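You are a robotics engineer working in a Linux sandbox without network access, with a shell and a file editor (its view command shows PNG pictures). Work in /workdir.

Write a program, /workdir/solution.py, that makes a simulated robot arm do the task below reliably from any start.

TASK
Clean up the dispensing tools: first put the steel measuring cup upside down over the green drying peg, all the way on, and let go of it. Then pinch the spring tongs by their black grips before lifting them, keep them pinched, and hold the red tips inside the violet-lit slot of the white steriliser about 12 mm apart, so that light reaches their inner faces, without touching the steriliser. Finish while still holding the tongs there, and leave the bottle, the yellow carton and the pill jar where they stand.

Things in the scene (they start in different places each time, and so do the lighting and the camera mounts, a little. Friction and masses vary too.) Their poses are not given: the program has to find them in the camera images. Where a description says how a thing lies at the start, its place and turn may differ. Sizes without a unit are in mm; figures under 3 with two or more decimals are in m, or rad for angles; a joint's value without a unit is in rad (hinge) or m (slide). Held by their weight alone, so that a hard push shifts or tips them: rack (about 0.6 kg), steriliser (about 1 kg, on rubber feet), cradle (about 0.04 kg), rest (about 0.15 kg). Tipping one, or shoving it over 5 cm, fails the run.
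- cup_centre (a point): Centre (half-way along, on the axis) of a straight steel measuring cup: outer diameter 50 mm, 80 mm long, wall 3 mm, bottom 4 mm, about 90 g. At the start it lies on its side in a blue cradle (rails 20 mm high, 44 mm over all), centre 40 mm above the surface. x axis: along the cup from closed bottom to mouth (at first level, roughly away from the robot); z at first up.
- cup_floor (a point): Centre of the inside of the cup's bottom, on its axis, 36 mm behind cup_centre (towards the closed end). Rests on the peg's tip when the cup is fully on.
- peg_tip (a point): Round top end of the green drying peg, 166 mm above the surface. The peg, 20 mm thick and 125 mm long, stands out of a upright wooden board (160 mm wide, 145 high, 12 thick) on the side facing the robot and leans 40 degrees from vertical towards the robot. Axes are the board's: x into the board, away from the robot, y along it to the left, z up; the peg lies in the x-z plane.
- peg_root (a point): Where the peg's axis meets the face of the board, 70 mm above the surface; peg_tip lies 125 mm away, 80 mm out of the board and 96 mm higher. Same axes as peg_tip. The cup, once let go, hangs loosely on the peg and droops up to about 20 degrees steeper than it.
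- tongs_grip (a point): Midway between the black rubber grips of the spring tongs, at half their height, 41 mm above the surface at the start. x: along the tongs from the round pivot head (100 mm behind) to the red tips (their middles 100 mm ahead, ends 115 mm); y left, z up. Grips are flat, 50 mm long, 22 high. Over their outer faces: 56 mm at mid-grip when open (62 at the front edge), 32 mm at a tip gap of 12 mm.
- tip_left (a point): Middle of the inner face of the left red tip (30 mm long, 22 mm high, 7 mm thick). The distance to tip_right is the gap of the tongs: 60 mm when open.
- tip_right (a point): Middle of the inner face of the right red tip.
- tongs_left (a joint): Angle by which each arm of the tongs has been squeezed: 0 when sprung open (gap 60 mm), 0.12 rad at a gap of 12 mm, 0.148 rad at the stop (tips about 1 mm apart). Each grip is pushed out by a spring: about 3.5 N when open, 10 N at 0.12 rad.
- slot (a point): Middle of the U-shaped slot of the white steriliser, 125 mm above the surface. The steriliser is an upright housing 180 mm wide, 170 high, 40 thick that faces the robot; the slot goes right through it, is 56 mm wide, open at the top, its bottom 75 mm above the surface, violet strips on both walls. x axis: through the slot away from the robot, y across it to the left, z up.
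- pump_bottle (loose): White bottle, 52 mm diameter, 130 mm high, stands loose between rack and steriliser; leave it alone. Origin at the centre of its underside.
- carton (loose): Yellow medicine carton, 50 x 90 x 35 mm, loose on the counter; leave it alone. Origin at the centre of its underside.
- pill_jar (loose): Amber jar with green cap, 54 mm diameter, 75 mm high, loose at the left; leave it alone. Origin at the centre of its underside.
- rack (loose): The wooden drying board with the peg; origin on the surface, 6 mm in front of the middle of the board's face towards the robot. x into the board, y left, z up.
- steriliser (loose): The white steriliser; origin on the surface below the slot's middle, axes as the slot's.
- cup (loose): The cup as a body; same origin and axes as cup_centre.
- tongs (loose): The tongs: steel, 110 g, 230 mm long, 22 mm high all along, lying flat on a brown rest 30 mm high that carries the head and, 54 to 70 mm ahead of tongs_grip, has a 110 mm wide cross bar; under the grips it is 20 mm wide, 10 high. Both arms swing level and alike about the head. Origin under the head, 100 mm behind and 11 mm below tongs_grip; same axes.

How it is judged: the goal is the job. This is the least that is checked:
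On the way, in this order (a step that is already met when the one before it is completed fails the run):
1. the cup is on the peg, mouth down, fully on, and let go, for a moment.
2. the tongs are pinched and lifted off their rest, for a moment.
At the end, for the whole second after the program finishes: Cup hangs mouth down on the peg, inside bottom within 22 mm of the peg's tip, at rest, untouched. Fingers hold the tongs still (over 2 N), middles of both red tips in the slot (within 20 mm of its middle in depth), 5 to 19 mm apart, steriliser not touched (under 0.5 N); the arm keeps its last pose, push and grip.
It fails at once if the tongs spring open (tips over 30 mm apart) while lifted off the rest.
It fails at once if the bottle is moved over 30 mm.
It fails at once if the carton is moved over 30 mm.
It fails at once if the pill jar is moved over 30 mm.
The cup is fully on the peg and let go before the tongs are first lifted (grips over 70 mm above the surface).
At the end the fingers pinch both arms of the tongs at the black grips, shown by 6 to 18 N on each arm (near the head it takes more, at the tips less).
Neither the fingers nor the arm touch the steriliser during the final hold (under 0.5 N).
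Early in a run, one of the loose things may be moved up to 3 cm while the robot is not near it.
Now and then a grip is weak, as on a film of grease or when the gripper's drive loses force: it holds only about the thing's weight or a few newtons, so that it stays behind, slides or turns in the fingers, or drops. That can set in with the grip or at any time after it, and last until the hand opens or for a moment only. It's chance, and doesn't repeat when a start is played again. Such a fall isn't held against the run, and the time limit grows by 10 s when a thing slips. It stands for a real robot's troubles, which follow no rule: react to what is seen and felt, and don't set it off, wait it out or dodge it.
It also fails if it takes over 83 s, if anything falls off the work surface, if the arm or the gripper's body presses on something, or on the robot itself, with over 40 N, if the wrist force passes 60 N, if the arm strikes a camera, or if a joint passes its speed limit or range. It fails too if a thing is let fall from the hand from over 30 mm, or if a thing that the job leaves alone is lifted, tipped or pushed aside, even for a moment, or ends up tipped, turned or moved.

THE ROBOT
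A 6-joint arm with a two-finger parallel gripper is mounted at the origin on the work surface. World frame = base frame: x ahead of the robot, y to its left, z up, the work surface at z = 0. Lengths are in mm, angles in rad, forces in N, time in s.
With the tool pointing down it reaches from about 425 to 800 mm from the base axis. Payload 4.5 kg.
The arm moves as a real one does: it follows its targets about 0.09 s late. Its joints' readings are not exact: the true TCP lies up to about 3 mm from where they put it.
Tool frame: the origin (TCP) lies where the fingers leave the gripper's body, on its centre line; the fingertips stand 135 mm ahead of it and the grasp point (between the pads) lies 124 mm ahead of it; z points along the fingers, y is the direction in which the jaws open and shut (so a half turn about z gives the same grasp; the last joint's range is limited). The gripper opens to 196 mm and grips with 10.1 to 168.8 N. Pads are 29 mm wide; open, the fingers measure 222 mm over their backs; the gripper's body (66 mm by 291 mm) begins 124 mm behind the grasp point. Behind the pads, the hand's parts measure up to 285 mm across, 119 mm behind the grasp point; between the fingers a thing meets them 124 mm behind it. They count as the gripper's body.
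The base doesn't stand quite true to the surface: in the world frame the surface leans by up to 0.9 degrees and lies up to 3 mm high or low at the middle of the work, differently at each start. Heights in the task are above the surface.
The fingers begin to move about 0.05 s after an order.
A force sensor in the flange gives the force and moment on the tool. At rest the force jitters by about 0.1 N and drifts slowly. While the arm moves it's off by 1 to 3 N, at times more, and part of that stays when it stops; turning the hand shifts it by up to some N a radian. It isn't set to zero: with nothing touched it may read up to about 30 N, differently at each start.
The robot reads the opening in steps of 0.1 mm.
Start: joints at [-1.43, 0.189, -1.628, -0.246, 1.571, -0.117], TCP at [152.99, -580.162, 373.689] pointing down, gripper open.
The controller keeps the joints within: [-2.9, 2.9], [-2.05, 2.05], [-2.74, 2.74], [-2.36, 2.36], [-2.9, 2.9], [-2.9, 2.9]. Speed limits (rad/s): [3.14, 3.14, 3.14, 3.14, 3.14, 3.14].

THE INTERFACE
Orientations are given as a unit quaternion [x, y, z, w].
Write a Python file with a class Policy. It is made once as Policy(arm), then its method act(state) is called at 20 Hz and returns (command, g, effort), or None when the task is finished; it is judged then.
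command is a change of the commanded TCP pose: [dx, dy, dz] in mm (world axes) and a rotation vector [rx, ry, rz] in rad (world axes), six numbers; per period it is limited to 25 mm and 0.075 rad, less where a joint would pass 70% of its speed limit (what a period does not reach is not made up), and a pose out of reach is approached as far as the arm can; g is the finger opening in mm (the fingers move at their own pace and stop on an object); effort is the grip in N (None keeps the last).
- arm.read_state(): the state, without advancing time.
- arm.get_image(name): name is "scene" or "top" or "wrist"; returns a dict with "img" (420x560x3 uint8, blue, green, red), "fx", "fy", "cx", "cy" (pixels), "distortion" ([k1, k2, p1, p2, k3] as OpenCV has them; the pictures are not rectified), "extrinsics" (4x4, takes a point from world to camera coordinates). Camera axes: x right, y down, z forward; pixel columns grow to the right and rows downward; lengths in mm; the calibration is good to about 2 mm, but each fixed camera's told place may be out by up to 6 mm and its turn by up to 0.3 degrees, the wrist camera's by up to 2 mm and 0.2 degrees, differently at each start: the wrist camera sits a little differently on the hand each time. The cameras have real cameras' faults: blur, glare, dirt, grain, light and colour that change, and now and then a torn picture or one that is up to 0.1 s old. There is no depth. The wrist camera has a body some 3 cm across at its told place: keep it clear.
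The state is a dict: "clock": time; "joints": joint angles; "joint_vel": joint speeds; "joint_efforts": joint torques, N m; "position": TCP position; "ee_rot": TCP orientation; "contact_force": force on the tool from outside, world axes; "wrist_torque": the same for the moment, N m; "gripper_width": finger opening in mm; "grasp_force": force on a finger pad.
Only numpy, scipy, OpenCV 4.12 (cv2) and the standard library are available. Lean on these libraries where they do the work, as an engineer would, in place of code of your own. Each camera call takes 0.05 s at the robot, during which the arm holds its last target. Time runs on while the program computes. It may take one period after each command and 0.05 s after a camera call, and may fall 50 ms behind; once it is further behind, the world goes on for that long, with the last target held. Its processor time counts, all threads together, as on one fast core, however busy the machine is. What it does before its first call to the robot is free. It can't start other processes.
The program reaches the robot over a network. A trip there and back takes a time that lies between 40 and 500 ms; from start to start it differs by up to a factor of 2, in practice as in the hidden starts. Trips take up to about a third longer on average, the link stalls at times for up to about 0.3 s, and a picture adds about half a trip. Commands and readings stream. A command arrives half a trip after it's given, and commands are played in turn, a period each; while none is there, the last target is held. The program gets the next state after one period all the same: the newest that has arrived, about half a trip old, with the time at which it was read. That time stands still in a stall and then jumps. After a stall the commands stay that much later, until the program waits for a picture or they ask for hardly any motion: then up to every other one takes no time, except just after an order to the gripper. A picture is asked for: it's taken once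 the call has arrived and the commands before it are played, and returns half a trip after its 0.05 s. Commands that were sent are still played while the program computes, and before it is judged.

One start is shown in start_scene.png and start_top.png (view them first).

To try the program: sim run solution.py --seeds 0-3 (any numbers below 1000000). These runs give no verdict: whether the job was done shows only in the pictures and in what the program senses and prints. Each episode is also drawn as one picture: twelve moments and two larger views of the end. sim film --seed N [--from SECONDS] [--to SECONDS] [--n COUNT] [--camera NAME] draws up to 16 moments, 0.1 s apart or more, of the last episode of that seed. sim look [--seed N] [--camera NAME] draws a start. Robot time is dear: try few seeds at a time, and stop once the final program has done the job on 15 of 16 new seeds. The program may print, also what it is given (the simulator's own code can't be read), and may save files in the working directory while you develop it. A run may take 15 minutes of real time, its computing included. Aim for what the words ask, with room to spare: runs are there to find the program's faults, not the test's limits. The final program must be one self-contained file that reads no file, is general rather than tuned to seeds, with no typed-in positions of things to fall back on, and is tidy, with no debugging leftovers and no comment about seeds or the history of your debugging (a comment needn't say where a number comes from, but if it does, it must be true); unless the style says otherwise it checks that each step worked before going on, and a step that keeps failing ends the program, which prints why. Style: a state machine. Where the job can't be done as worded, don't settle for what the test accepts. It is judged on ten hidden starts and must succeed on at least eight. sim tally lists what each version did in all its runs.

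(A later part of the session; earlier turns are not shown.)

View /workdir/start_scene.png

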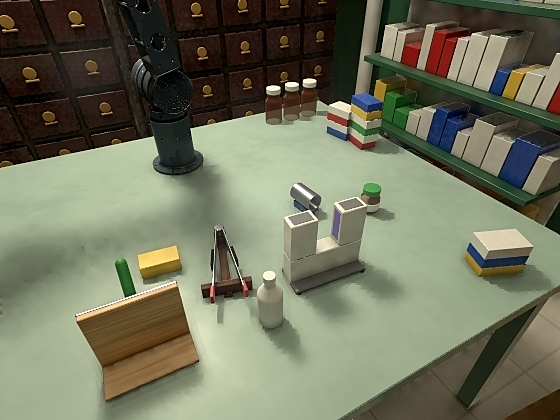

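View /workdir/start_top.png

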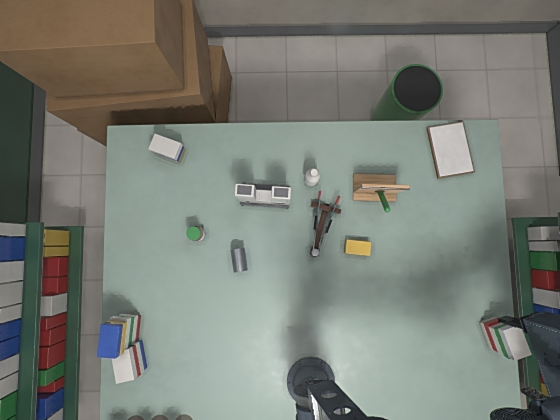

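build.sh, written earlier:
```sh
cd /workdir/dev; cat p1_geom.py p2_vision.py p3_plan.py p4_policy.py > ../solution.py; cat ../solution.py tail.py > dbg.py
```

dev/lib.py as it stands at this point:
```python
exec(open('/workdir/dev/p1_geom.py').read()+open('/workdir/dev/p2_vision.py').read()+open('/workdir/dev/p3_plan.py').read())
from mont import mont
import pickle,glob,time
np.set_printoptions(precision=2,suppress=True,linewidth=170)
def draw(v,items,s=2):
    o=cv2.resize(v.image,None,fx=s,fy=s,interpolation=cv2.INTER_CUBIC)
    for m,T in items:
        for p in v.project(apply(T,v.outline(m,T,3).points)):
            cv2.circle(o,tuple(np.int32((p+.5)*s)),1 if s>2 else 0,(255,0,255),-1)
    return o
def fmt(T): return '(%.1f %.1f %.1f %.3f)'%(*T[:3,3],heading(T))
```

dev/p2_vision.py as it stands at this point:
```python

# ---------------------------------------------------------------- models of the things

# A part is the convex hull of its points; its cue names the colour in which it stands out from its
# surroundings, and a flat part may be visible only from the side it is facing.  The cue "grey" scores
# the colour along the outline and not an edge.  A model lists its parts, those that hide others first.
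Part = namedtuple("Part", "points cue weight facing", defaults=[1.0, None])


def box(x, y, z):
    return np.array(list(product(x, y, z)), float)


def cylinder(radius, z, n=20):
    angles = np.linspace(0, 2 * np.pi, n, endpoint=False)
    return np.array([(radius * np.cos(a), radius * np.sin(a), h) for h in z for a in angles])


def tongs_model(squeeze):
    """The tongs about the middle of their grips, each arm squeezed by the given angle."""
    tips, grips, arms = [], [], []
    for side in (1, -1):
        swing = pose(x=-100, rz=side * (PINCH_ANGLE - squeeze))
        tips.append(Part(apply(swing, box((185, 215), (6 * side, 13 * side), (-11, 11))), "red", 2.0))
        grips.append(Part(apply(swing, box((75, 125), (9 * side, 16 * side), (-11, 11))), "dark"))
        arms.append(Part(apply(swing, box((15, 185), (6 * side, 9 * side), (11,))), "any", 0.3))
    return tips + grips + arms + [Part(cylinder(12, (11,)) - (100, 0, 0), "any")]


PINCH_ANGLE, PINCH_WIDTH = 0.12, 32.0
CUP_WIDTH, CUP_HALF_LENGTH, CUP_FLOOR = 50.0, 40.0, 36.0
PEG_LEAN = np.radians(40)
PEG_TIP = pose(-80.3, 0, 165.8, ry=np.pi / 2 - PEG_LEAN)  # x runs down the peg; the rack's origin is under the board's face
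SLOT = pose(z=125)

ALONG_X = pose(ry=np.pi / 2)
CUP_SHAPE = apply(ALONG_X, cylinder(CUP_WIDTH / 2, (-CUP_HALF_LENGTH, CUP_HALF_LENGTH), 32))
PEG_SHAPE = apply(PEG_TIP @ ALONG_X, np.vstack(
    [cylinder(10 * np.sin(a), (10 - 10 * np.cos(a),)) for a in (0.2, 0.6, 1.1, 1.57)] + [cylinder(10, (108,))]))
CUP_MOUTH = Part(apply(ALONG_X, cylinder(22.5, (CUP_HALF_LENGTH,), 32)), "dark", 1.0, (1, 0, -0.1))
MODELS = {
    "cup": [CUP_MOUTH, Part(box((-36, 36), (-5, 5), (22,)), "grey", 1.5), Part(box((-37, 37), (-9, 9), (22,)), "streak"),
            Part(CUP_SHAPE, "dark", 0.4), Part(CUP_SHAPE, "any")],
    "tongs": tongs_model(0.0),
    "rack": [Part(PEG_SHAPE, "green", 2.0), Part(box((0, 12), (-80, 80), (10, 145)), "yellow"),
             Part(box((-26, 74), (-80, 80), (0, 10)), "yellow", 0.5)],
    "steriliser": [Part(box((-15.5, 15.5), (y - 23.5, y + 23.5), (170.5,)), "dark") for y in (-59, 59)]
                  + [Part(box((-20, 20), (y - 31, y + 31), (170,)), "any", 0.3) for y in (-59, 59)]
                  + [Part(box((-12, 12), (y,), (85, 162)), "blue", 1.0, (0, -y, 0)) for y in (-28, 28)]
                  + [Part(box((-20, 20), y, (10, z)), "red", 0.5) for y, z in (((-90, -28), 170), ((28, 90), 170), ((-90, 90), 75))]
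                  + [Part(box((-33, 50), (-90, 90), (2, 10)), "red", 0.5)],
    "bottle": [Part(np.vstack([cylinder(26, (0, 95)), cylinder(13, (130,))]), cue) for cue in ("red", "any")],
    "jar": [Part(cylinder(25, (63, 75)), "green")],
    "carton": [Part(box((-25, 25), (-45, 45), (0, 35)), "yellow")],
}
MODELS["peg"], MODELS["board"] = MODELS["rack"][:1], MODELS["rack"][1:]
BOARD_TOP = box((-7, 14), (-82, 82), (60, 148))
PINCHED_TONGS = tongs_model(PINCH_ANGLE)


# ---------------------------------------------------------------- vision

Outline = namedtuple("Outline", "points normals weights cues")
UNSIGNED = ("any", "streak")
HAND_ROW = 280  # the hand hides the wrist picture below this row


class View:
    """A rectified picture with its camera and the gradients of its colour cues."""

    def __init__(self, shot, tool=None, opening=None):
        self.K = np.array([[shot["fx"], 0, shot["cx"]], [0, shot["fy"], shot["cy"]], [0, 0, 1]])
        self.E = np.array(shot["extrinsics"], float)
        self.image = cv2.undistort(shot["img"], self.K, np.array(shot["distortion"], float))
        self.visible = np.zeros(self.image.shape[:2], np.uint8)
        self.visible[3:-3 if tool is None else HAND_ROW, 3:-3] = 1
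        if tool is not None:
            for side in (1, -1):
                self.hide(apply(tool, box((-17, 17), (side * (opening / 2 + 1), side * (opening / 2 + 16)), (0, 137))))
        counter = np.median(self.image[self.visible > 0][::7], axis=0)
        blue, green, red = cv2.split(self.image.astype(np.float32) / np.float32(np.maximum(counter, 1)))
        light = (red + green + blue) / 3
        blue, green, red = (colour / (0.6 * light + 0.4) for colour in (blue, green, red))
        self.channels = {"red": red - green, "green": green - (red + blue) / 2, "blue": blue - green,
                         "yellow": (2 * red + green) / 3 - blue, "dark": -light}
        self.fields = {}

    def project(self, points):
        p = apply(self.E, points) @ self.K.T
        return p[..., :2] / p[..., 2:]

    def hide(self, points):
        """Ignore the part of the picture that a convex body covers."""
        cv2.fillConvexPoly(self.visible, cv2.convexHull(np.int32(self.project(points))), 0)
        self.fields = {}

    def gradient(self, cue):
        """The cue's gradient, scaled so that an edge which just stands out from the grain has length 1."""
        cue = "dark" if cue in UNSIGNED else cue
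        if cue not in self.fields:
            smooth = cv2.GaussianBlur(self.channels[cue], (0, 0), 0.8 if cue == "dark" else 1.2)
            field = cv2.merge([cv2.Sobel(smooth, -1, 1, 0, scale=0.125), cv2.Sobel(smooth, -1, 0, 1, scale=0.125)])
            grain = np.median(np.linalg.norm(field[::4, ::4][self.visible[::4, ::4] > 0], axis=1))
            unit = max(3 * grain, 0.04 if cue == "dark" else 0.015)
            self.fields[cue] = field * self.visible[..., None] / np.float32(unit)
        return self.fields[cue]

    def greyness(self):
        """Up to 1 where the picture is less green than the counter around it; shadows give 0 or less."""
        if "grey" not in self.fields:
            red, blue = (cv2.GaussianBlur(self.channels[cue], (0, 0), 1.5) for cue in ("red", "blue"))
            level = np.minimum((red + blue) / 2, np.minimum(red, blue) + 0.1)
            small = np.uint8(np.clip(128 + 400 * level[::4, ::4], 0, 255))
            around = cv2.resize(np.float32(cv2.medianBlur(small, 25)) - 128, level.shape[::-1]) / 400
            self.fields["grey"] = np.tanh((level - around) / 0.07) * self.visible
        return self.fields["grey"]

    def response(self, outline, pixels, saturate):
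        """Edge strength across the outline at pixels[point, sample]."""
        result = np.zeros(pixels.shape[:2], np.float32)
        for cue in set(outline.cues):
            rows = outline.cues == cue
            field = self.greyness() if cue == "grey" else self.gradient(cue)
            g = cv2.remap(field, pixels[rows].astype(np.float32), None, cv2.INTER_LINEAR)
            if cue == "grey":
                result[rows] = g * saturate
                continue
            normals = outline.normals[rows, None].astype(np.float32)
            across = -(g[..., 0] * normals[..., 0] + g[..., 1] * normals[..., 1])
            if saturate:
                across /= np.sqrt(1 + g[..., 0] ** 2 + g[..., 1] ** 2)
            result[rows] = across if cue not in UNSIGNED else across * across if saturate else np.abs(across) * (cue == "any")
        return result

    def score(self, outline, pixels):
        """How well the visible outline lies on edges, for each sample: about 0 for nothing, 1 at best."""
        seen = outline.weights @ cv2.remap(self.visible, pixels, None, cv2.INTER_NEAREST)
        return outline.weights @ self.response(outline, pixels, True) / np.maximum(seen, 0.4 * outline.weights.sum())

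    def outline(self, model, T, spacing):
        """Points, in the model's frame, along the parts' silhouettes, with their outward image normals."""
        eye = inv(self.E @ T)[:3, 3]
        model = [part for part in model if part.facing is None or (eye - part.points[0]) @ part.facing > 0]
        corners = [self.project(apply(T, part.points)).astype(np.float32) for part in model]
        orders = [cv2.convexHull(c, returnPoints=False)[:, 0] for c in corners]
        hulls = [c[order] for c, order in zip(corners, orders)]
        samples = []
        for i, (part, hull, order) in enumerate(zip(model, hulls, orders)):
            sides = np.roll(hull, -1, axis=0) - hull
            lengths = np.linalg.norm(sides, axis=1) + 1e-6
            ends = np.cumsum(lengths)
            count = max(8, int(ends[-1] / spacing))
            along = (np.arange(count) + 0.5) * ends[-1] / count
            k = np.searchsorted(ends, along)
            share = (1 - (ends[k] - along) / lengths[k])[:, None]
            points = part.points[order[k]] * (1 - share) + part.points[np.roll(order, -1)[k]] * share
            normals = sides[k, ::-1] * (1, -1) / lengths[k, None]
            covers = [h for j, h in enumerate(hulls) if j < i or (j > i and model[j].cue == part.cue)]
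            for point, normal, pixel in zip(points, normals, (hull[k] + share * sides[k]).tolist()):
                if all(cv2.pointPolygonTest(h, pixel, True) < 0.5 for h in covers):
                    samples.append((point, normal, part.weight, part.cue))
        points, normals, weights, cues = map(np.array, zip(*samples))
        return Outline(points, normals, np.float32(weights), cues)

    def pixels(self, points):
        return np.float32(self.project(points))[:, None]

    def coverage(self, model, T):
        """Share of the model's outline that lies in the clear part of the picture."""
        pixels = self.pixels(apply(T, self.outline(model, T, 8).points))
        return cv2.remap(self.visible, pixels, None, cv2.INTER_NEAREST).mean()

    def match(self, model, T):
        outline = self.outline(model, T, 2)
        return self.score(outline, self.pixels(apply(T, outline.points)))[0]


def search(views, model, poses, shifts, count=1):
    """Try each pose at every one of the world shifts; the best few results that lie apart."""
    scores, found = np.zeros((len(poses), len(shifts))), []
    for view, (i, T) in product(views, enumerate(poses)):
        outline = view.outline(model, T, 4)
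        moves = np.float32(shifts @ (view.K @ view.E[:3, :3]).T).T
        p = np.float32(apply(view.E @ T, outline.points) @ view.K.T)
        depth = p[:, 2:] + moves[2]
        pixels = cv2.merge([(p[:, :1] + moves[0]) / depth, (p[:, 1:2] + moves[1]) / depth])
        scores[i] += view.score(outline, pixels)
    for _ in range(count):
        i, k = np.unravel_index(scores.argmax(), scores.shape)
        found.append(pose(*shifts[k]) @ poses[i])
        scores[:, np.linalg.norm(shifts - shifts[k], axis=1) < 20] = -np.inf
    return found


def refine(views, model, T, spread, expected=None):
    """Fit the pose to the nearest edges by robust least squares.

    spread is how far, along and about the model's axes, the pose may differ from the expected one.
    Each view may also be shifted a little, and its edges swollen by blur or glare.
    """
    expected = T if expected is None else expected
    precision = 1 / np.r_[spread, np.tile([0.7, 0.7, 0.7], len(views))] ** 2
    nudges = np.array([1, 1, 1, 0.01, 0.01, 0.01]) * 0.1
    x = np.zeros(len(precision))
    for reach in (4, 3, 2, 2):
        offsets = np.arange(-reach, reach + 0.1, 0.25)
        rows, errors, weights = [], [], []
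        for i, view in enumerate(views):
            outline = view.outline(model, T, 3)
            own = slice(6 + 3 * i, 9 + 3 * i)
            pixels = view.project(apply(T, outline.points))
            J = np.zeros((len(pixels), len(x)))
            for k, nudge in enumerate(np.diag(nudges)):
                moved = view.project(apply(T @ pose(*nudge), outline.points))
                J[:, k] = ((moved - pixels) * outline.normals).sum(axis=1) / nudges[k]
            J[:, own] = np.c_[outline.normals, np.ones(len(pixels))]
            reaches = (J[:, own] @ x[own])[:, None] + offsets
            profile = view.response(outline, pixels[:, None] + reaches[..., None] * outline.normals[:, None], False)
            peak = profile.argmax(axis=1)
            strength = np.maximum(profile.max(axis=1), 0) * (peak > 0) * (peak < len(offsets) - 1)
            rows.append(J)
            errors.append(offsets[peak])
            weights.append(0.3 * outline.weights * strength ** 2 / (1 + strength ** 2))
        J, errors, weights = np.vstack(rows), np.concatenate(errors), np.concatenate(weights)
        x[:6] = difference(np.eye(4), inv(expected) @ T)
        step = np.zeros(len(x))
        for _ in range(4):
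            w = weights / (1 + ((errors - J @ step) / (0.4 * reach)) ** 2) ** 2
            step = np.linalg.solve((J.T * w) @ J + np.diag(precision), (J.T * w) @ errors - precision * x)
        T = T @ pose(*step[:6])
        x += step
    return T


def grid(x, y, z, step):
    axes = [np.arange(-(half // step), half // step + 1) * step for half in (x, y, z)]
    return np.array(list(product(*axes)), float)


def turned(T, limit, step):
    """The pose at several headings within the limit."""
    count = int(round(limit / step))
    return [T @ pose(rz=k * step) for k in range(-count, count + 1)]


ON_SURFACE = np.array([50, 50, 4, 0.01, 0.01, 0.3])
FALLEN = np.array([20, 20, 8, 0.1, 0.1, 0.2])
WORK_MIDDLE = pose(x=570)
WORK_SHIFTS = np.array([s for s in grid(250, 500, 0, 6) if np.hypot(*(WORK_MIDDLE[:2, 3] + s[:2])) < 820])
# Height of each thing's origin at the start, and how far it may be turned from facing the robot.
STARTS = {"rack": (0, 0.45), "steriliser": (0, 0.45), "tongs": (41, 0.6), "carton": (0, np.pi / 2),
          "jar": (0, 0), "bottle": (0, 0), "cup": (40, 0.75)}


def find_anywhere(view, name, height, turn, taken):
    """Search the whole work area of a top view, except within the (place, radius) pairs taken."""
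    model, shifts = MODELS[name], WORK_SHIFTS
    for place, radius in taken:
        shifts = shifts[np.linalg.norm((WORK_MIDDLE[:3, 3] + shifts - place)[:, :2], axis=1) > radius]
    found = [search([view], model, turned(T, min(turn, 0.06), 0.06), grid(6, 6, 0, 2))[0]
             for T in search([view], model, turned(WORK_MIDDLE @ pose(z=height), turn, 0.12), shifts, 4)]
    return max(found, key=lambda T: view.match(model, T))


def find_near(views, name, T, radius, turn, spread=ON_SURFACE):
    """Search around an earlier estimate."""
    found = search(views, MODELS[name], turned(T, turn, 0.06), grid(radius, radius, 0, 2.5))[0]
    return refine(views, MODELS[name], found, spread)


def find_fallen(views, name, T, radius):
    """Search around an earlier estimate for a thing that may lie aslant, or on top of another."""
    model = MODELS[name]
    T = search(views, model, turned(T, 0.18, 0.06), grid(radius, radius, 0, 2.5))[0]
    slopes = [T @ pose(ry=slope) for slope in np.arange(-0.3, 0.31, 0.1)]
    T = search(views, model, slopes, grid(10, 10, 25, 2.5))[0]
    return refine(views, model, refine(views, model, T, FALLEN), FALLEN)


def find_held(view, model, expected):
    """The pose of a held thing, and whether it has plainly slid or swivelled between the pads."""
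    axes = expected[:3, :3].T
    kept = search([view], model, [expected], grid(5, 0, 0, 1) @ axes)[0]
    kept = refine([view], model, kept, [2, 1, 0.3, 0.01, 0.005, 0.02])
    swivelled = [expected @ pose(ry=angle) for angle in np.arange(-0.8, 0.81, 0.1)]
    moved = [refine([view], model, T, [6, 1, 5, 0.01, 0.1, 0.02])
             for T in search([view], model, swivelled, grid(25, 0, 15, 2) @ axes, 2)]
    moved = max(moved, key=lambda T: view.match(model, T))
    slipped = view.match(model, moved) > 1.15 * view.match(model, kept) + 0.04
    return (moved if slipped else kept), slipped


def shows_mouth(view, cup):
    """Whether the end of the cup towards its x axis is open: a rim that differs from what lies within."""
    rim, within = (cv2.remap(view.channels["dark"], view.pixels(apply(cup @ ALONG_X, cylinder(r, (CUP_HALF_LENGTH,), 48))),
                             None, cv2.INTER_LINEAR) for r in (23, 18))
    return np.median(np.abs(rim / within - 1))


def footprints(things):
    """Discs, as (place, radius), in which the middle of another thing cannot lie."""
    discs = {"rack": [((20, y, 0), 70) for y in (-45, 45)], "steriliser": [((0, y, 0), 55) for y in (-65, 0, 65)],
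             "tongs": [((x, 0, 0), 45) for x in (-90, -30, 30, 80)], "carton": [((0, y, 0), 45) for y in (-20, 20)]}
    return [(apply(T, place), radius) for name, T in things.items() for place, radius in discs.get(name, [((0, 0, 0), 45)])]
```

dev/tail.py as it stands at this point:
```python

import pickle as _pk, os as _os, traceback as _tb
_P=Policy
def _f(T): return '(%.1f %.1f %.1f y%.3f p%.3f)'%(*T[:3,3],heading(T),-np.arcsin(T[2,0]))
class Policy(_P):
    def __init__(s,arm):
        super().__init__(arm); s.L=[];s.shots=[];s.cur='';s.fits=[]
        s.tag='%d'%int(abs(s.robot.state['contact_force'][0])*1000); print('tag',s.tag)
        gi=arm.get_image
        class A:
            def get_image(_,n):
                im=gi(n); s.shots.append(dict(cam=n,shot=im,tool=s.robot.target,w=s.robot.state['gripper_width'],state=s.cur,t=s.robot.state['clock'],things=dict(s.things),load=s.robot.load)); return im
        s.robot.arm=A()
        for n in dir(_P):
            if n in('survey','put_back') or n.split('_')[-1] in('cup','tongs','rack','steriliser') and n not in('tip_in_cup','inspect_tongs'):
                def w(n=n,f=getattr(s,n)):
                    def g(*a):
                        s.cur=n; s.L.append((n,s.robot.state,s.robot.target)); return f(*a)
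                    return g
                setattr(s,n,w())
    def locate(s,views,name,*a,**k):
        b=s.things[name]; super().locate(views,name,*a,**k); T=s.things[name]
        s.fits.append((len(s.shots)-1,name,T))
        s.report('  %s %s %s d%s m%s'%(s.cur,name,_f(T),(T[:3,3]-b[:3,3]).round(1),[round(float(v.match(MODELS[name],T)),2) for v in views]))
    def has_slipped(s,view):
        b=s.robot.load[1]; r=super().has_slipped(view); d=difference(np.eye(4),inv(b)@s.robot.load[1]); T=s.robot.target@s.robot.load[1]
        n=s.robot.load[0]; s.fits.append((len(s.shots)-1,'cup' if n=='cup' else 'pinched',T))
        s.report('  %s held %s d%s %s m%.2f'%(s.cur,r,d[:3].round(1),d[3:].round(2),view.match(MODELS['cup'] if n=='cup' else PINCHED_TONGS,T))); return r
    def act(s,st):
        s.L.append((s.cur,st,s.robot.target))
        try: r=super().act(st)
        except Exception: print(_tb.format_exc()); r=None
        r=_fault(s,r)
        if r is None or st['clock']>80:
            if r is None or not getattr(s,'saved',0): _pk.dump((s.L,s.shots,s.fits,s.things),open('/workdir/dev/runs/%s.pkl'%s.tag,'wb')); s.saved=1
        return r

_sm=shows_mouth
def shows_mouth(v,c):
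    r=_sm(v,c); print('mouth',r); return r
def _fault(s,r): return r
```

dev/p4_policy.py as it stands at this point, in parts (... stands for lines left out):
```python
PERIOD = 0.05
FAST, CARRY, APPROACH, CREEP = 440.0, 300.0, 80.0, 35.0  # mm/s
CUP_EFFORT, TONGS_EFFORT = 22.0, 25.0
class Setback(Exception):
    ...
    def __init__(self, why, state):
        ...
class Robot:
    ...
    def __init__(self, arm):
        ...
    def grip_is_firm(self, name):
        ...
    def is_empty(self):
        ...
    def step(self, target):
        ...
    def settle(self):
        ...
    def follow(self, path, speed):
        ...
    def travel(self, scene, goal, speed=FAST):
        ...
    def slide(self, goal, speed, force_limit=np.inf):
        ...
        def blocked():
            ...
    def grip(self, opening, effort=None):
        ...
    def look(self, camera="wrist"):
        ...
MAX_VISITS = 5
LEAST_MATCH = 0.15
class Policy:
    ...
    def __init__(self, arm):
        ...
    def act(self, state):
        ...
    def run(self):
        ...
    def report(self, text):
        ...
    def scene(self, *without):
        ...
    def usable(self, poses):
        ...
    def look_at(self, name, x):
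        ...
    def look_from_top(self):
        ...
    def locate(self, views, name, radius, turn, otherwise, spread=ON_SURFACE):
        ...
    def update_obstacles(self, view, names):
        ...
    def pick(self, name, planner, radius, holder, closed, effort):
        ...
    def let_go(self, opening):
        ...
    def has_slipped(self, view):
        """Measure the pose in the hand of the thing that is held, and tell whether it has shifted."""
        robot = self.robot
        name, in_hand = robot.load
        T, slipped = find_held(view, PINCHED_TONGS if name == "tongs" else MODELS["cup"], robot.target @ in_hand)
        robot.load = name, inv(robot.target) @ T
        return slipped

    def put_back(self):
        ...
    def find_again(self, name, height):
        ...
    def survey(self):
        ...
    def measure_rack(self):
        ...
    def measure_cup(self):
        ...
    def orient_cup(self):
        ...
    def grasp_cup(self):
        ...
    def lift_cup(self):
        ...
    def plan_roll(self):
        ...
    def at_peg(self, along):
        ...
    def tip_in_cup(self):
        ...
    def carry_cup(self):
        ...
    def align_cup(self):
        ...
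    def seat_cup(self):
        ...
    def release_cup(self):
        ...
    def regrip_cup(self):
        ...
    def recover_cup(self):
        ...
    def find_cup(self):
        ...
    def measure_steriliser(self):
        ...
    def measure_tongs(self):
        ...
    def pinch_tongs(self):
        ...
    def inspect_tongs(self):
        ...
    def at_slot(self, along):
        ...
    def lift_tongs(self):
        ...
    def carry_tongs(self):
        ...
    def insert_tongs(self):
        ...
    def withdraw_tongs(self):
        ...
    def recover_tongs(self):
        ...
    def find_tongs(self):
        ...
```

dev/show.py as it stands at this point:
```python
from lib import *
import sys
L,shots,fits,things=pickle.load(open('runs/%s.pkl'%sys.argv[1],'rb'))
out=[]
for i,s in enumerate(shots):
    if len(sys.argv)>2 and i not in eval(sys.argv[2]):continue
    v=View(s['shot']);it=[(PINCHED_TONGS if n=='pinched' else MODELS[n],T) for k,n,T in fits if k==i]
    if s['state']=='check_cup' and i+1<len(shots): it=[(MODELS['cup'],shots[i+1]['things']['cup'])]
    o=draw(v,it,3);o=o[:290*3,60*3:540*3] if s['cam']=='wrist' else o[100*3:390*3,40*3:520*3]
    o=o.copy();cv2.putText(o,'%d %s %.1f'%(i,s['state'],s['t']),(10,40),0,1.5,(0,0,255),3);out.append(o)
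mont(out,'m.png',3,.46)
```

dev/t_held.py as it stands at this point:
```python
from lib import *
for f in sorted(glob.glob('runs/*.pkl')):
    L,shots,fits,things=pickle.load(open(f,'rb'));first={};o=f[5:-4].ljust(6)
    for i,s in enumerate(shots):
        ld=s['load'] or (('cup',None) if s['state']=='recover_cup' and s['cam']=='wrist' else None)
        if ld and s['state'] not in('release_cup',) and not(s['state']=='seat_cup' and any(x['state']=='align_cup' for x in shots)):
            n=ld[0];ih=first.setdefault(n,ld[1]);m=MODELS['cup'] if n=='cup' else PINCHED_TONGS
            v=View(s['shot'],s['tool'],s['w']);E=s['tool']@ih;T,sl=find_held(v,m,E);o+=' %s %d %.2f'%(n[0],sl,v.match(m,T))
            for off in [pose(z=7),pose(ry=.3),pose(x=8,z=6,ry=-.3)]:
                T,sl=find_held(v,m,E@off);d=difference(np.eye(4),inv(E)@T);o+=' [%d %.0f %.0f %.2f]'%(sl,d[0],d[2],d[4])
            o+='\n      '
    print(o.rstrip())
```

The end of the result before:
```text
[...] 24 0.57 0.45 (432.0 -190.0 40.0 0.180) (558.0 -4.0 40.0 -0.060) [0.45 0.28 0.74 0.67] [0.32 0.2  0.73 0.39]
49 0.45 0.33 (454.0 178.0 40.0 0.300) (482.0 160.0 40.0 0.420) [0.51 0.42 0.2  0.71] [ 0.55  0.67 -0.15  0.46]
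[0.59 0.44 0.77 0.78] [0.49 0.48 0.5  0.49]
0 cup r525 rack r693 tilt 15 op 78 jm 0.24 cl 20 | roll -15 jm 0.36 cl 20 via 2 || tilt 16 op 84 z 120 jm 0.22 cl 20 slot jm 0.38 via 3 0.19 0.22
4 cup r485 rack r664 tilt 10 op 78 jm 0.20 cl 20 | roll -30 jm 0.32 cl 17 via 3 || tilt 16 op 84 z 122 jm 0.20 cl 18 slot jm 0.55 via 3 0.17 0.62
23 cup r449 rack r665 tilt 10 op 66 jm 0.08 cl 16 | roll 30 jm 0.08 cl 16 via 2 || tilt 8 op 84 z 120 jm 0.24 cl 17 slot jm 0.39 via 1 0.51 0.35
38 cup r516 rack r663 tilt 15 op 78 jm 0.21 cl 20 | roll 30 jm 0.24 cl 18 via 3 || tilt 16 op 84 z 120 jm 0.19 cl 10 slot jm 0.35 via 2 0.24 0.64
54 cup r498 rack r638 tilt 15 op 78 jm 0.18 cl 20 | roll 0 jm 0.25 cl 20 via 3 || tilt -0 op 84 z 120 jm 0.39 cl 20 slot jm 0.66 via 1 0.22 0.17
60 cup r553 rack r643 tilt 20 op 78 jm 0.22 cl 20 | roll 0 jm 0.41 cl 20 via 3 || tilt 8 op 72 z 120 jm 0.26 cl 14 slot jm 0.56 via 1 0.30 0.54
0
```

```bash
cd /workdir/dev; python3 - <<'E'
s=open('p2_vision.py').read()
a=s.index("def find_held");b=s.index("def shows_mouth")
s=s[:a]+'''def find_held(view, name, expected):
    """The pose of a held thing, and whether it has plainly slid or swivelled between the pads."""
    model, gain = HELD[name]
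    axes = expected[:3, :3].T
    kept = search([view], model, [expected], grid(5, 0, 0, 1) @ axes)[0]
    kept = refine([view], model, kept, [2, 1, 0.3, 0.01, 0.005, 0.02])
    swivelled = [expected @ pose(ry=angle) for angle in np.arange(-0.8, 0.81, 0.1)]
    moved = [refine([view], model, T, [6, 1, 6, 0.01, 0.15, 0.02])
             for T in search([view], model, swivelled, grid(24, 0, 15, 1.5) @ axes, 2) + [kept]]
    moved = max(moved, key=lambda T: view.match(model, T))
    shift = np.abs(difference(np.eye(4), inv(expected) @ moved))
    slipped = (shift[[0, 2, 4]] > (5, 6, 0.12)).any() and view.match(model, moved) > gain * view.match(model, kept) + 0.03
    return (moved if slipped else kept), slipped


'''+s[b:]
s=s.replace("PINCHED_TONGS = tongs_model(PINCH_ANGLE)",'''# Models of things in the hand, and by what factor a slipped pose must match better to be believed.
HELD = {"cup": (MODELS["cup"][-2:], 1.0), "tongs": (tongs_model(PINCH_ANGLE), 1.17)}''')
open('p2_vision.py','w').write(s)
s=open('p4_policy.py').read().replace('find_held(view, PINCHED_TONGS if name == "tongs" else MODELS["cup"],','find_held(view, name,');open('p4_policy.py','w').write(s)
E
sed -i "s/PINCHED_TONGS/HELD['tongs'][0]/g" tail.py show.py t_held.py; sed -i "s/find_held(v,m,/find_held(v,n,/g; s/pose(z=7),pose(ry=.3),/pose(z=9),pose(z=-9),pose(ry=.25),pose(ry=-.25),/" t_held.py; OMP_NUM_THREADS=1 python3 t_held.py
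```

```text
14177  c 0 0.69 [1 -1 1 0.03] [1 -1 0 0.04] [1 -1 1 0.04] [1 -1 1 0.04] [1 -1 1 0.04]
       c 0 0.55 [1 -1 0 0.02] [1 -1 0 0.02] [1 -1 1 0.04] [1 -1 0 0.01] [1 -1 2 0.02]
       t 0 0.83 [0 -6 9 0.00] [0 -1 -9 -0.00] [0 6 -1 0.25] [0 -5 -1 -0.25] [1 -3 -5 -0.08]
       t 0 0.86 [0 -5 9 0.00] [0 -0 -9 -0.00] [0 7 -2 0.25] [0 -4 -1 -0.25] [1 -1 -11 -0.06]
       t 0 0.80 [0 -5 9 0.00] [0 -1 -9 -0.00] [0 6 -2 0.25] [0 -5 -1 -0.25] [1 -1 -15 -0.06]
1790   c 0 0.71 [1 -1 -4 0.05] [0 0 -9 0.00] [1 -0 -7 0.02] [1 -0 -5 0.02] [1 -0 -4 0.03]
       c 0 0.61 [1 -1 1 0.01] [0 -0 -9 -0.00] [1 -2 -1 0.06] [1 -1 -3 0.01] [1 -1 -3 0.01]
       t 0 0.77 [0 -2 9 -0.00] [0 -3 -9 0.00] [0 1 -0 0.25] [1 -4 8 0.11] [1 -4 5 0.08]
       t 0 0.67 [0 -2 9 -0.00] [0 -2 -9 -0.00] [0 2 -1 0.25] [1 -4 9 0.04] [1 -1 11 0.07]
       t 0 0.69 [0 -5 9 -0.00] [0 -2 -9 -0.00] [0 2 -0 0.25] [1 -4 7 0.04] [1 -4 9 0.05]
2752   c 0 0.68 [1 -1 -2 -0.06] [0 -1 -9 0.00] [1 -1 -4 -0.04] [1 -1 -4 -0.04] [1 -1 -3 0.04]
       c 0 0.67 [1 -1 -3 -0.03] [0 -1 -9 -0.00] [1 -4 1 0.10] [1 -1 -2 -0.04] [1 -1 -3 -0.03]
       c 0 0.67 [1 -1 -2 -0.02] [0 -2 -9 -0.00] [1 -2 -2 0.02] [1 -1 -2 -0.04] [1 -1 -1 -0.02]
3370   c 0 0.71 [1 -0 -1 -0.01] [1 -0 -1 -0.01] [1 0 -3 -0.01] [1 0 -2 -0.01] [1 -0 -1 0.01]
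       c 0 0.73 [1 0 -3 -0.05] [1 0 -2 -0.04] [1 -1 0 0.07] [1 0 -3 -0.05] [1 0 -2 -0.04]
       t 0 0.80 [0 -4 9 0.00] [0 0 -9 -0.00] [1 -1 -15 -0.18] [1 -1 -16 -0.18] [1 -3 -11 -0.15]
       t 0 0.77 [0 -4 9 -0.00] [0 1 -9 -0.00] [1 -3 -11 -0.21] [1 -3 -11 -0.21] [1 -4 -14 -0.21]
       t 0 0.67 [0 -6 9 0.00] [0 1 -9 -0.00] [1 -0 -19 -0.20] [0 -3 -1 -0.25] [1 2 -13 -0.18]
469    c 0 0.54 [1 -1 -4 0.01] [0 1 -9 -0.00] [1 -1 -2 0.01] [1 -1 -2 0.03] [1 -1 -3 0.02]
       c 0 0.49 [1 -1 -5 -0.06] [0 -1 -9 -0.00] [1 -1 -4 -0.05] [1 -1 -4 -0.05] [1 -1 -4 -0.06]
5688   c 0 0.72 [1 0 -5 -0.19] [1 -1 -2 -0.00] [1 -1 -1 -0.01] [1 -1 -1 -0.01] [1 -1 -2 0.00]
       c 0 0.69 [1 -1 -0 -0.00] [0 -1 -9 -0.00] [1 -2 0 0.05] [1 -1 -1 -0.01] [1 -1 -2 0.00]
       t 0 0.80 [0 -5 9 0.00] [0 -3 -9 -0.00] [0 1 -0 0.25] [1 -2 -16 -0.10] [1 -3 -10 -0.08]
       t 0 0.77 [0 -4 9 0.00] [0 -2 -9 -0.00] [0 2 -1 0.25] [0 -3 -1 -0.25] [1 -1 -12 -0.13]
       t 0 0.78 [0 -4 9 -0.00] [0 -3 -9 -0.00] [0 2 -1 0.25] [1 -1 -18 -0.07] [1 -2 -17 -0.07]
6274   c 0 0.30 [1 -1 0 0.02] [0 0 -9 0.00] [0 -3 1 0.25] [1 -1 -0 0.04] [1 -1 0 0.02]
       c 0 0.37 [1 -1 1 0.01] [0 -1 -9 0.00] [1 -2 1 0.05] [1 -2 1 0.01] [1 -1 -0 0.01]
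       t 0 0.70 [0 -4 9 0.00] [0 -2 -9 -0.00] [1 -2 -13 -0.07] [1 -2 -13 -0.07] [1 -1 -15 -0.09]
       t 0 0.68 [0 -3 9 0.00] [0 -1 -9 -0.00] [1 -2 -1 -0.07] [1 -2 -0 -0.07] [1 -1 -6 -0.11]
       t 0 0.57 [0 -3 9 0.00] [0 -2 -9 -0.00] [1 0 -16 -0.17] [0 -2 -1 -0.25] [1 -1 -9 -0.15]
```

```bash
cd /workdir/dev; sh build.sh; cd ..; sim run dev/dbg.py --seeds 8-15 | grep -v "drawn\|printed"
```

```text
seed 8: ran (39.9 s, 3.13 s of it while the program computed)
  peaks (forces smoothed over 0.04 s; joint_speed as a share of its limit): {'wrist_N': 8.92, 'joint_speed': 0.54}
    tag 250
      4.7 s    measure_rack rack (659.7 213.6 0.0 y0.127 p0.000) d[13.7  9.6  0. ] m[0.94]
      6.0 s    measure_cup cup (518.9 114.0 39.8 y-0.330 p-0.000) d[-1.1  6.  -0.2] m[0.56]
      8.0 s    grasp_cup cup (517.6 114.1 38.5 y-0.328 p-0.002) d[-1.3  0.1 -1.3] m[0.54, 0.62]
     12.2 s    lift_cup held False d[-1.   0.5 -0. ] [-0.  0.  0.] m0.55
     16.1 s    align_cup held False d[ 0.  -0.2 -0. ] [-0.    0.    0.01] m0.44
     16.1 s    align_cup rack (660.7 214.0 0.0 y0.126 p0.002) d[ 1.   0.4 -0.2] m[0.71]
     16.7 s  align_cup: the grip on the cup gave way
     16.9 s    recover_cup held False d[ 0.7  0.2 -0. ] [ 0. -0. -0.] m0.53
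     17.8 s    align_cup held False d[ 0.9 -0.  -0. ] [-0. -0. -0.] m0.54
     17.8 s    align_cup rack (665.6 215.0 -0.3 y0.125 p-0.001) d[ 4.9  1.  -0.3] m[0.77]
     24.6 s  the cup hangs with its floor 13 mm from the peg's tip
     26.7 s    measure_steriliser steriliser (640.9 -232.4 0.0 y0.002 p0.001) d[2.9 3.6 0. ] m[0.6]
     28.2 s    measure_tongs tongs (521.9 -13.1 43.8 y0.171 p0.001) d[-1.8 -1.5  1.9] m[0.75]
     29.6 s    pinch_tongs tongs (521.8 -12.9 43.9 y0.171 p0.000) d[-0.1  0.2  0.1] m[0.75, 0.79]
     33.6 s    lift_tongs held False d[-3.6  0.7  0. ] [-0. -0.  0.] m0.77
     36.0 s    carry_tongs held False d[0.2 0.2 0. ] [-0. -0. -0.] m0.76
     37.8 s    insert_tongs held False d[ 0. -0.  0.] [-0. -0. -0.] m0.76
     37.8 s    insert_tongs steriliser (636.7 -231.8 0.3 y0.002 p-0.004) d[-4.2  0.6  0.3] m[0.53]
     38.5 s  done: the tips are 5 mm from the slot's middle, the grips pinched to 32.2 mm with 9.7 N
seed 9: ran (34.89 s, 2.75 s of it while the program computed)
  peaks (forces smoothed over 0.04 s; joint_speed as a share of its limit): {'wrist_N': 9.07, 'joint_speed': 0.57}
    tag 6267
      3.5 s    measure_rack rack (677.1 -162.1 -0.3 y0.065 p0.005) d[-18.9  15.9  -0.3] m[0.93]
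      4.7 s    measure_cup cup (519.8 -193.6 39.8 y-0.275 p-0.000) d[-8.2 -7.6 -0.2] m[0.59]
      6.9 s    grasp_cup cup (518.4 -193.1 39.0 y-0.274 p-0.001) d[-1.4  0.5 -0.8] m[0.57, 0.56]
     10.8 s    lift_cup held False d[-1.  -0.9 -0. ] [-0.  0. -0.] m0.61
     13.9 s    align_cup held False d[-0.7 -0.5 -0. ] [ 0.  0. -0.] m0.44
     13.9 s    align_cup rack (677.7 -161.3 -0.6 y0.071 p0.006) d[ 1.   0.6 -0. ] m[0.89]
     20.1 s  the cup hangs with its floor 11 mm from the peg's tip
     22.0 s    measure_steriliser steriliser (637.7 235.3 -1.3 y0.133 p0.005) d[-6.3 -0.7 -1.3] m[0.79]
     23.4 s    measure_tongs tongs (539.2 -32.7 44.4 y-0.202 p-0.000) d[0.  1.1 3.4] m[0.76]
     24.6 s    pinch_tongs tongs (539.2 -33.0 45.0 y-0.202 p-0.000) d[-0.  -0.3  0.6] m[0.75, 0.76]
     28.5 s    lift_tongs held False d[-3.6 -0.2  0. ] [-0. -0.  0.] m0.73
     31.0 s    carry_tongs held False d[-0.  -0.4  0. ] [-0. -0.  0.] m0.82
     33.0 s    insert_tongs held False d[-0.1  0.1  0. ] [-0. -0. -0.] m0.79
     33.0 s    insert_tongs steriliser (636.8 235.1 -1.2 y0.133 p0.004) d[-0.9 -0.1  0.1] m[0.76]
     33.5 s  done: the tips are 1 mm from the slot's middle, the grips pinched to 32.2 mm with 9.4 N
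seed 10: ran (37.57 s, 2.51 s of it while the program computed)
  peaks (forces smoothed over 0.04 s; joint_speed as a share of its limit): {'wrist_N': 6.28, 'joint_speed': 0.56}
    tag 4053
      4.3 s    measure_rack rack (638.2 169.7 -0.2 y-0.070 p0.006) d[-3.8  3.7 -0.2] m[0.93]
      6.3 s    measure_cup cup (439.5 -156.3 39.5 y-0.001 p-0.000) d[-0.5 -2.3 -0.5] m[0.63]
      7.9 s    grasp_cup cup (438.9 -156.1 38.9 y-0.003 p-0.002) d[-0.6  0.2 -0.6] m[0.62, 0.6]
     12.3 s    lift_cup held False d[-1.1  0.9 -0. ] [-0.   -0.    0.01] m0.67
     15.5 s    align_cup held False d[-0.3  0.3 -0. ] [-0.  0. -0.] m0.38
     15.5 s    align_cup rack (639.9 170.8 0.1 y-0.074 p0.007) d[1.7 1.1 0.3] m[0.98]
     21.8 s  the cup hangs with its floor 11 mm from the peg's tip
     24.2 s    measure_steriliser steriliser (660.9 -219.1 -2.4 y0.109 p0.003) d[-13.1  10.9  -2.4] m[0.8]
     25.8 s    measure_tongs tongs (512.9 -38.3 45.2 y-0.171 p-0.000) d[-0.   1.5  3.7] m[0.76]
     27.3 s    pinch_tongs tongs (513.0 -38.7 45.0 y-0.169 p0.001) d[ 0.1 -0.5 -0.2] m[0.76, 0.8]
     31.3 s    lift_tongs held False d[-3.6  0.6  0. ] [-0.01 -0.    0.01] m0.74
     33.7 s    carry_tongs held False d[ 0.  -0.7 -0. ] [ 0.   -0.    0.01] m0.84
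     35.6 s    insert_tongs held False d[ 0.7 -0.3 -0. ] [ 0. -0.  0.] m0.82
     35.6 s    insert_tongs steriliser (661.7 -218.2 -2.1 y0.110 p-0.006) d[0.8 0.9 0.3] m[0.76]
     36.1 s  done: the tips are 1 mm from the slot's middle, the grips pinched to 32.2 mm with 9.8 N
seed 11: ran (48.88 s, 4.39 s of it while the program computed)
  peaks (forces smoothed over 0.04 s; joint_speed as a share of its limit): {'wrist_N': 8.71, 'joint_speed': 0.56}
    tag 9414
      4.4 s    measure_rack rack (605.3 149.4 0.5 y-0.079 p0.000) d[  9.3 -18.6   0.5] m[0.89]
      6.3 s    measure_cup cup (499.1 -178.3 39.3 y0.152 p-0.000) d[ 7.1 -6.3 -0.7] m[0.57]
      8.0 s    grasp_cup cup (497.2 -178.2 37.8 y0.149 p-0.002) d[-2.   0.1 -1.6] m[0.56, 0.54]
     11.1 s  lift_cup: the grip on the cup gave way
     11.1 s  recover_cup: the grip stays weak
     18.5 s    measure_cup cup (607.3 -5.5 24.2 y-1.327 p-0.000) d[17.3 -3.5 -0.8] m[0.39]
     20.2 s    orient_cup cup (608.6 -27.8 5.9 y-1.214 p-0.276) d[  1.3 -22.3 -18.3] m[0.48, 0.27]
    mouth 0.16872445
     20.2 s  grasp_cup: no grasp is both clear and in reach
     26.2 s    measure_cup cup (607.1 -5.6 24.3 y-1.326 p-0.000) d[17.1 -3.6 -0.7] m[0.39]
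     27.8 s    orient_cup cup (610.6 -26.6 3.3 y-1.286 p-0.276) d[  3.5 -21.  -21. ] m[0.44, 0.26]
    mouth 0.17301339
     27.8 s  grasp_cup: no grasp is both clear and in reach
     34.0 s    measure_cup cup (552.8 -30.5 25.3 y0.232 p-0.000) d[ 6.8 -4.5  0.3] m[0.49]
     35.6 s    orient_cup cup (575.6 -24.9 14.8 y0.169 p-0.137) d[ 22.8   5.5 -10.5] m[0.48, 0.44]
    mouth 0.22156441
     35.6 s  grasp_cup: no grasp is both clear and in reach
     42.0 s    measure_cup cup (607.2 -5.3 24.2 y-1.318 p-0.000) d[17.2 -3.3 -0.8] m[0.39]
     43.7 s    orient_cup cup (593.1 -3.3 -9.3 y-1.424 p-0.045) d[-14.1   2.  -33.5] m[0.45, 0.29]
    mouth 0.17836273
     43.7 s  grasp_cup: no grasp is both clear and in reach
     46.9 s  giving up: measure_cup keeps failing
seed 12: ran (37.35 s, 2.42 s of it while the program computed)
  peaks (forces smoothed over 0.04 s; joint_speed as a share of its limit): {'wrist_N': 8.87, 'joint_speed': 0.57}
    tag 4948
      3.4 s    measure_rack rack (694.7 -162.1 3.2 y-0.065 p-0.012) d[20.7  7.9  3.2] m[0.95]
      5.0 s    measure_cup cup (522.4 190.9 39.7 y-0.119 p0.000) d[ 0.4  2.9 -0.3] m[0.58]
      7.5 s    grasp_cup cup (520.5 190.6 38.3 y-0.124 p0.000) d[-1.9 -0.4 -1.4] m[0.55, 0.61]
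     11.3 s    lift_cup held False d[-1.1  0.1 -0. ] [ 0. -0.  0.] m0.59
     14.7 s    align_cup held False d[-0.3 -0.  -0. ] [ 0.   -0.    0.01] m0.44
     14.7 s    align_cup rack (695.4 -162.3 3.6 y-0.066 p-0.009) d[ 0.7 -0.2  0.4] m[0.8]
     20.9 s  the cup hangs with its floor 12 mm from the peg's tip
     23.0 s    measure_steriliser steriliser (624.5 285.3 1.3 y-0.111 p-0.008) d[ 0.6  0.7 -0.4] m[0.77]
     24.7 s    measure_tongs tongs (527.4 10.1 44.8 y0.159 p-0.002) d[-1.1 -0.8  1.8] m[0.78]
     26.1 s    pinch_tongs tongs (526.4 9.8 45.1 y0.159 p-0.003) d[-0.9 -0.3  0.3] m[0.78, 0.81]
     30.2 s    lift_tongs held False d[-4.2  0.3  0. ] [-0. -0.  0.] m0.82
     33.8 s    carry_tongs held False d[ 1.5  0.2 -0. ] [-0.   -0.   -0.01] m0.85
     35.4 s    insert_tongs held False d[-1. -0.  0.] [-0. -0.  0.] m0.82
     35.4 s    insert_tongs steriliser (623.5 285.2 1.5 y-0.107 p-0.009) d[-1.  -0.   0.2] m[0.7]
     35.9 s  done: the tips are 1 mm from the slot's middle, the grips pinched to 32.2 mm with 9.4 N
seed 13: ran (36.25 s, 2.48 s of it while the program computed)
  peaks (forces smoothed over 0.04 s; joint_speed as a share of its limit): {'wrist_N': 9.17, 'joint_speed': 0.56}
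    tag 3043
      3.1 s    measure_rack rack (619.1 -186.0 -0.5 y-0.084 p0.003) d[-4.9 -2.  -0.5] m[0.94]
      4.9 s    measure_cup cup (447.9 171.4 39.6 y-0.142 p-0.000) d[-4.1 -2.6 -0.4] m[0.57]
      6.6 s    grasp_cup cup (446.8 171.2 39.4 y-0.142 p-0.001) d[-1.1 -0.2 -0.2] m[0.55, 0.5]
     10.8 s    lift_cup held False d[-0.8 -1.2  0. ] [-0.  0. -0.] m0.53
     13.8 s    align_cup held False d[ 0.1 -0.1 -0. ] [-0.  0. -0.] m0.57
     13.8 s    align_cup rack (620.4 -184.5 -0.5 y-0.085 p0.006) d[ 1.3  1.5 -0. ] m[0.97]
     20.2 s  the cup hangs with its floor 9 mm from the peg's tip
     22.7 s    measure_steriliser steriliser (665.9 208.1 0.8 y-0.143 p-0.009) d[-0.8  0.  -0. ] m[0.78]
     24.4 s    measure_tongs tongs (533.0 36.5 44.0 y-0.162 p0.001) d[-0.9 -0.4  1.8] m[0.8]
     25.7 s    pinch_tongs tongs (532.7 36.2 44.6 y-0.161 p-0.000) d[-0.3 -0.3  0.6] m[0.79, 0.8]
     30.0 s    lift_tongs held False d[-3.8 -0.5  0. ] [-0. -0. -0.] m0.85
     32.3 s    carry_tongs held False d[ 0.5 -0.2  0. ] [-0. -0. -0.] m0.88
     34.2 s    insert_tongs held False d[-0.1  0.1  0. ] [-0. -0. -0.] m0.87
     34.2 s    insert_tongs steriliser (665.1 208.3 1.0 y-0.142 p-0.010) d[-0.8  0.2  0.2] m[0.73]
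     34.8 s  done: the tips are 1 mm from the slot's middle, the grips pinched to 32.2 mm with 9.4 N
seed 14: ran (35.1 s, 2.44 s of it while the program computed)
  peaks (forces smoothed over 0.04 s; joint_speed as a share of its limit): {'wrist_N': 4.72, 'joint_speed': 0.53}
    tag 7779
      2.9 s    measure_rack rack (633.0 -261.1 1.5 y0.108 p-0.007) d[ 1.  -3.1  1.5] m[0.91]
      5.0 s    measure_cup cup (433.1 232.6 39.4 y0.222 p0.000) d[ 3.1 -1.4 -0.6] m[0.63]
      6.5 s    grasp_cup cup (432.0 231.9 38.4 y0.226 p-0.002) d[-1.1 -0.8 -1. ] m[0.62, 0.6]
     10.6 s    lift_cup held False d[-1.1 -0.1 -0. ] [-0.  0.  0.] m0.66
     14.4 s    align_cup held False d[ 0.1 -0.3 -0. ] [-0.  0.  0.] m0.59
     14.4 s    align_cup rack (633.7 -260.7 2.0 y0.108 p-0.003) d[0.8 0.4 0.5] m[0.96]
     20.4 s  the cup hangs with its floor 11 mm from the peg's tip
     22.4 s    measure_steriliser steriliser (633.3 230.4 0.0 y0.072 p-0.007) d[-12.7   2.4   0. ] m[0.83]
     23.9 s    measure_tongs tongs (546.5 -10.2 44.6 y-0.044 p-0.001) d[-1.3 -1.9  2.4] m[0.76]
     25.1 s    pinch_tongs tongs (546.6 -10.5 44.8 y-0.043 p-0.003) d[ 0.1 -0.4  0.2] m[0.76, 0.77]
     29.1 s    lift_tongs held False d[-4.6  0.2  0. ] [-0. -0.  0.] m0.80
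     31.4 s    carry_tongs held False d[ 1.5 -0.   0. ] [-0. -0. -0.] m0.78
     33.1 s    insert_tongs held False d[-1.  -0.1  0. ] [-0. -0.  0.] m0.84
     33.1 s    insert_tongs steriliser (632.9 229.8 -0.0 y0.072 p-0.010) d[-0.5 -0.7 -0. ] m[0.72]
     33.7 s  done: the tips are 1 mm from the slot's middle, the grips pinched to 32.2 mm with 9.5 N
seed 15: ran (68.21 s, 2.67 s of it while the program computed)
  peaks (forces smoothed over 0.04 s; joint_speed as a share of its limit): {'wrist_N': 15.26, 'joint_speed': 0.57}
    tag 2744
      4.1 s    measure_rack rack (607.5 234.9 -1.3 y-0.070 p-0.002) d[-14.5 -23.1  -1.3] m[0.94]
      6.1 s    measure_cup cup (443.9 -191.9 39.4 y-0.002 p-0.000) d[ 1.9 -3.9 -0.6] m[0.59]
      7.8 s    grasp_cup cup (442.3 -191.8 37.9 y-0.002 p-0.002) d[-1.6  0.1 -1.5] m[0.57, 0.62]
     12.1 s    lift_cup held True d[ -2.1   0.4 -12.7] [0.   0.04 0.  ] m0.59
     12.1 s  lift_cup: the cup has slipped in the fingers
     18.3 s    measure_cup cup (443.5 -189.9 37.3 y-0.015 p-0.002) d[ 1.2  1.9 -0.6] m[0.62]
     20.4 s    orient_cup cup (442.4 -189.6 29.0 y-0.016 p-0.009) d[-1.1  0.2 -8.3] m[0.61, 0.55]
    mouth 0.25928563
     23.0 s    grasp_cup cup (442.1 -189.8 29.2 y-0.012 p-0.018) d[-0.3 -0.2  0.3] m[0.62, 0.55, 0.59]
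     27.5 s  lift_cup: the grip on the cup gave way
     27.6 s  recover_cup: the grip stays weak
     34.0 s    measure_cup cup (440.7 -188.4 25.4 y0.005 p-0.000) d[-3.3  1.6  0.4] m[0.61]
     35.9 s    orient_cup cup (441.5 -187.6 29.1 y0.004 p0.003) d[0.8 0.8 3.7] m[0.6, 0.53]
    mouth 0.21038634
     38.8 s    grasp_cup cup (441.1 -187.9 29.1 y0.003 p-0.009) d[-0.4 -0.3  0. ] m[0.61, 0.54, 0.6]
     44.2 s    lift_cup held False d[-0.1  1.  -0. ] [-0.    0.    0.01] m0.61
     47.7 s    align_cup held False d[-0.4  0.3  0. ] [ 0. -0.  0.] m0.57
     47.7 s    align_cup rack (610.3 234.8 -1.2 y-0.075 p0.001) d[ 2.8 -0.1  0.1] m[0.97]
     53.8 s  the cup hangs with its floor 10 mm from the peg's tip
     55.7 s    measure_steriliser steriliser (675.2 -241.8 -5.2 y-0.040 p-0.001) d[-0.8  0.2 -5.2] m[0.78]
     57.2 s    measure_tongs tongs (541.4 37.1 43.6 y0.023 p0.002) d[1.2 3.  0.1] m[0.76]
     58.4 s    pinch_tongs tongs (541.8 36.7 42.9 y0.024 p0.002) d[ 0.3 -0.4 -0.7] m[0.76, 0.82]
     62.3 s    lift_tongs held False d[-3.5  0.8  0. ] [-0.01 -0.    0.01] m0.65
     64.7 s    carry_tongs held False d[ 0.8  1.3 -0. ] [-0.   -0.   -0.01] m0.82
     66.4 s    insert_tongs held False d[-0.9  0.3  0. ] [-0. -0. -0.] m0.83
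     66.4 s    insert_tongs steriliser (674.5 -241.0 -5.3 y-0.041 p-0.000) d[-0.7  0.8 -0.1] m[0.72]
     66.8 s  done: the tips are 1 mm from the slot's middle, the grips pinched to 32.2 mm with 9.7 N
8 run
```

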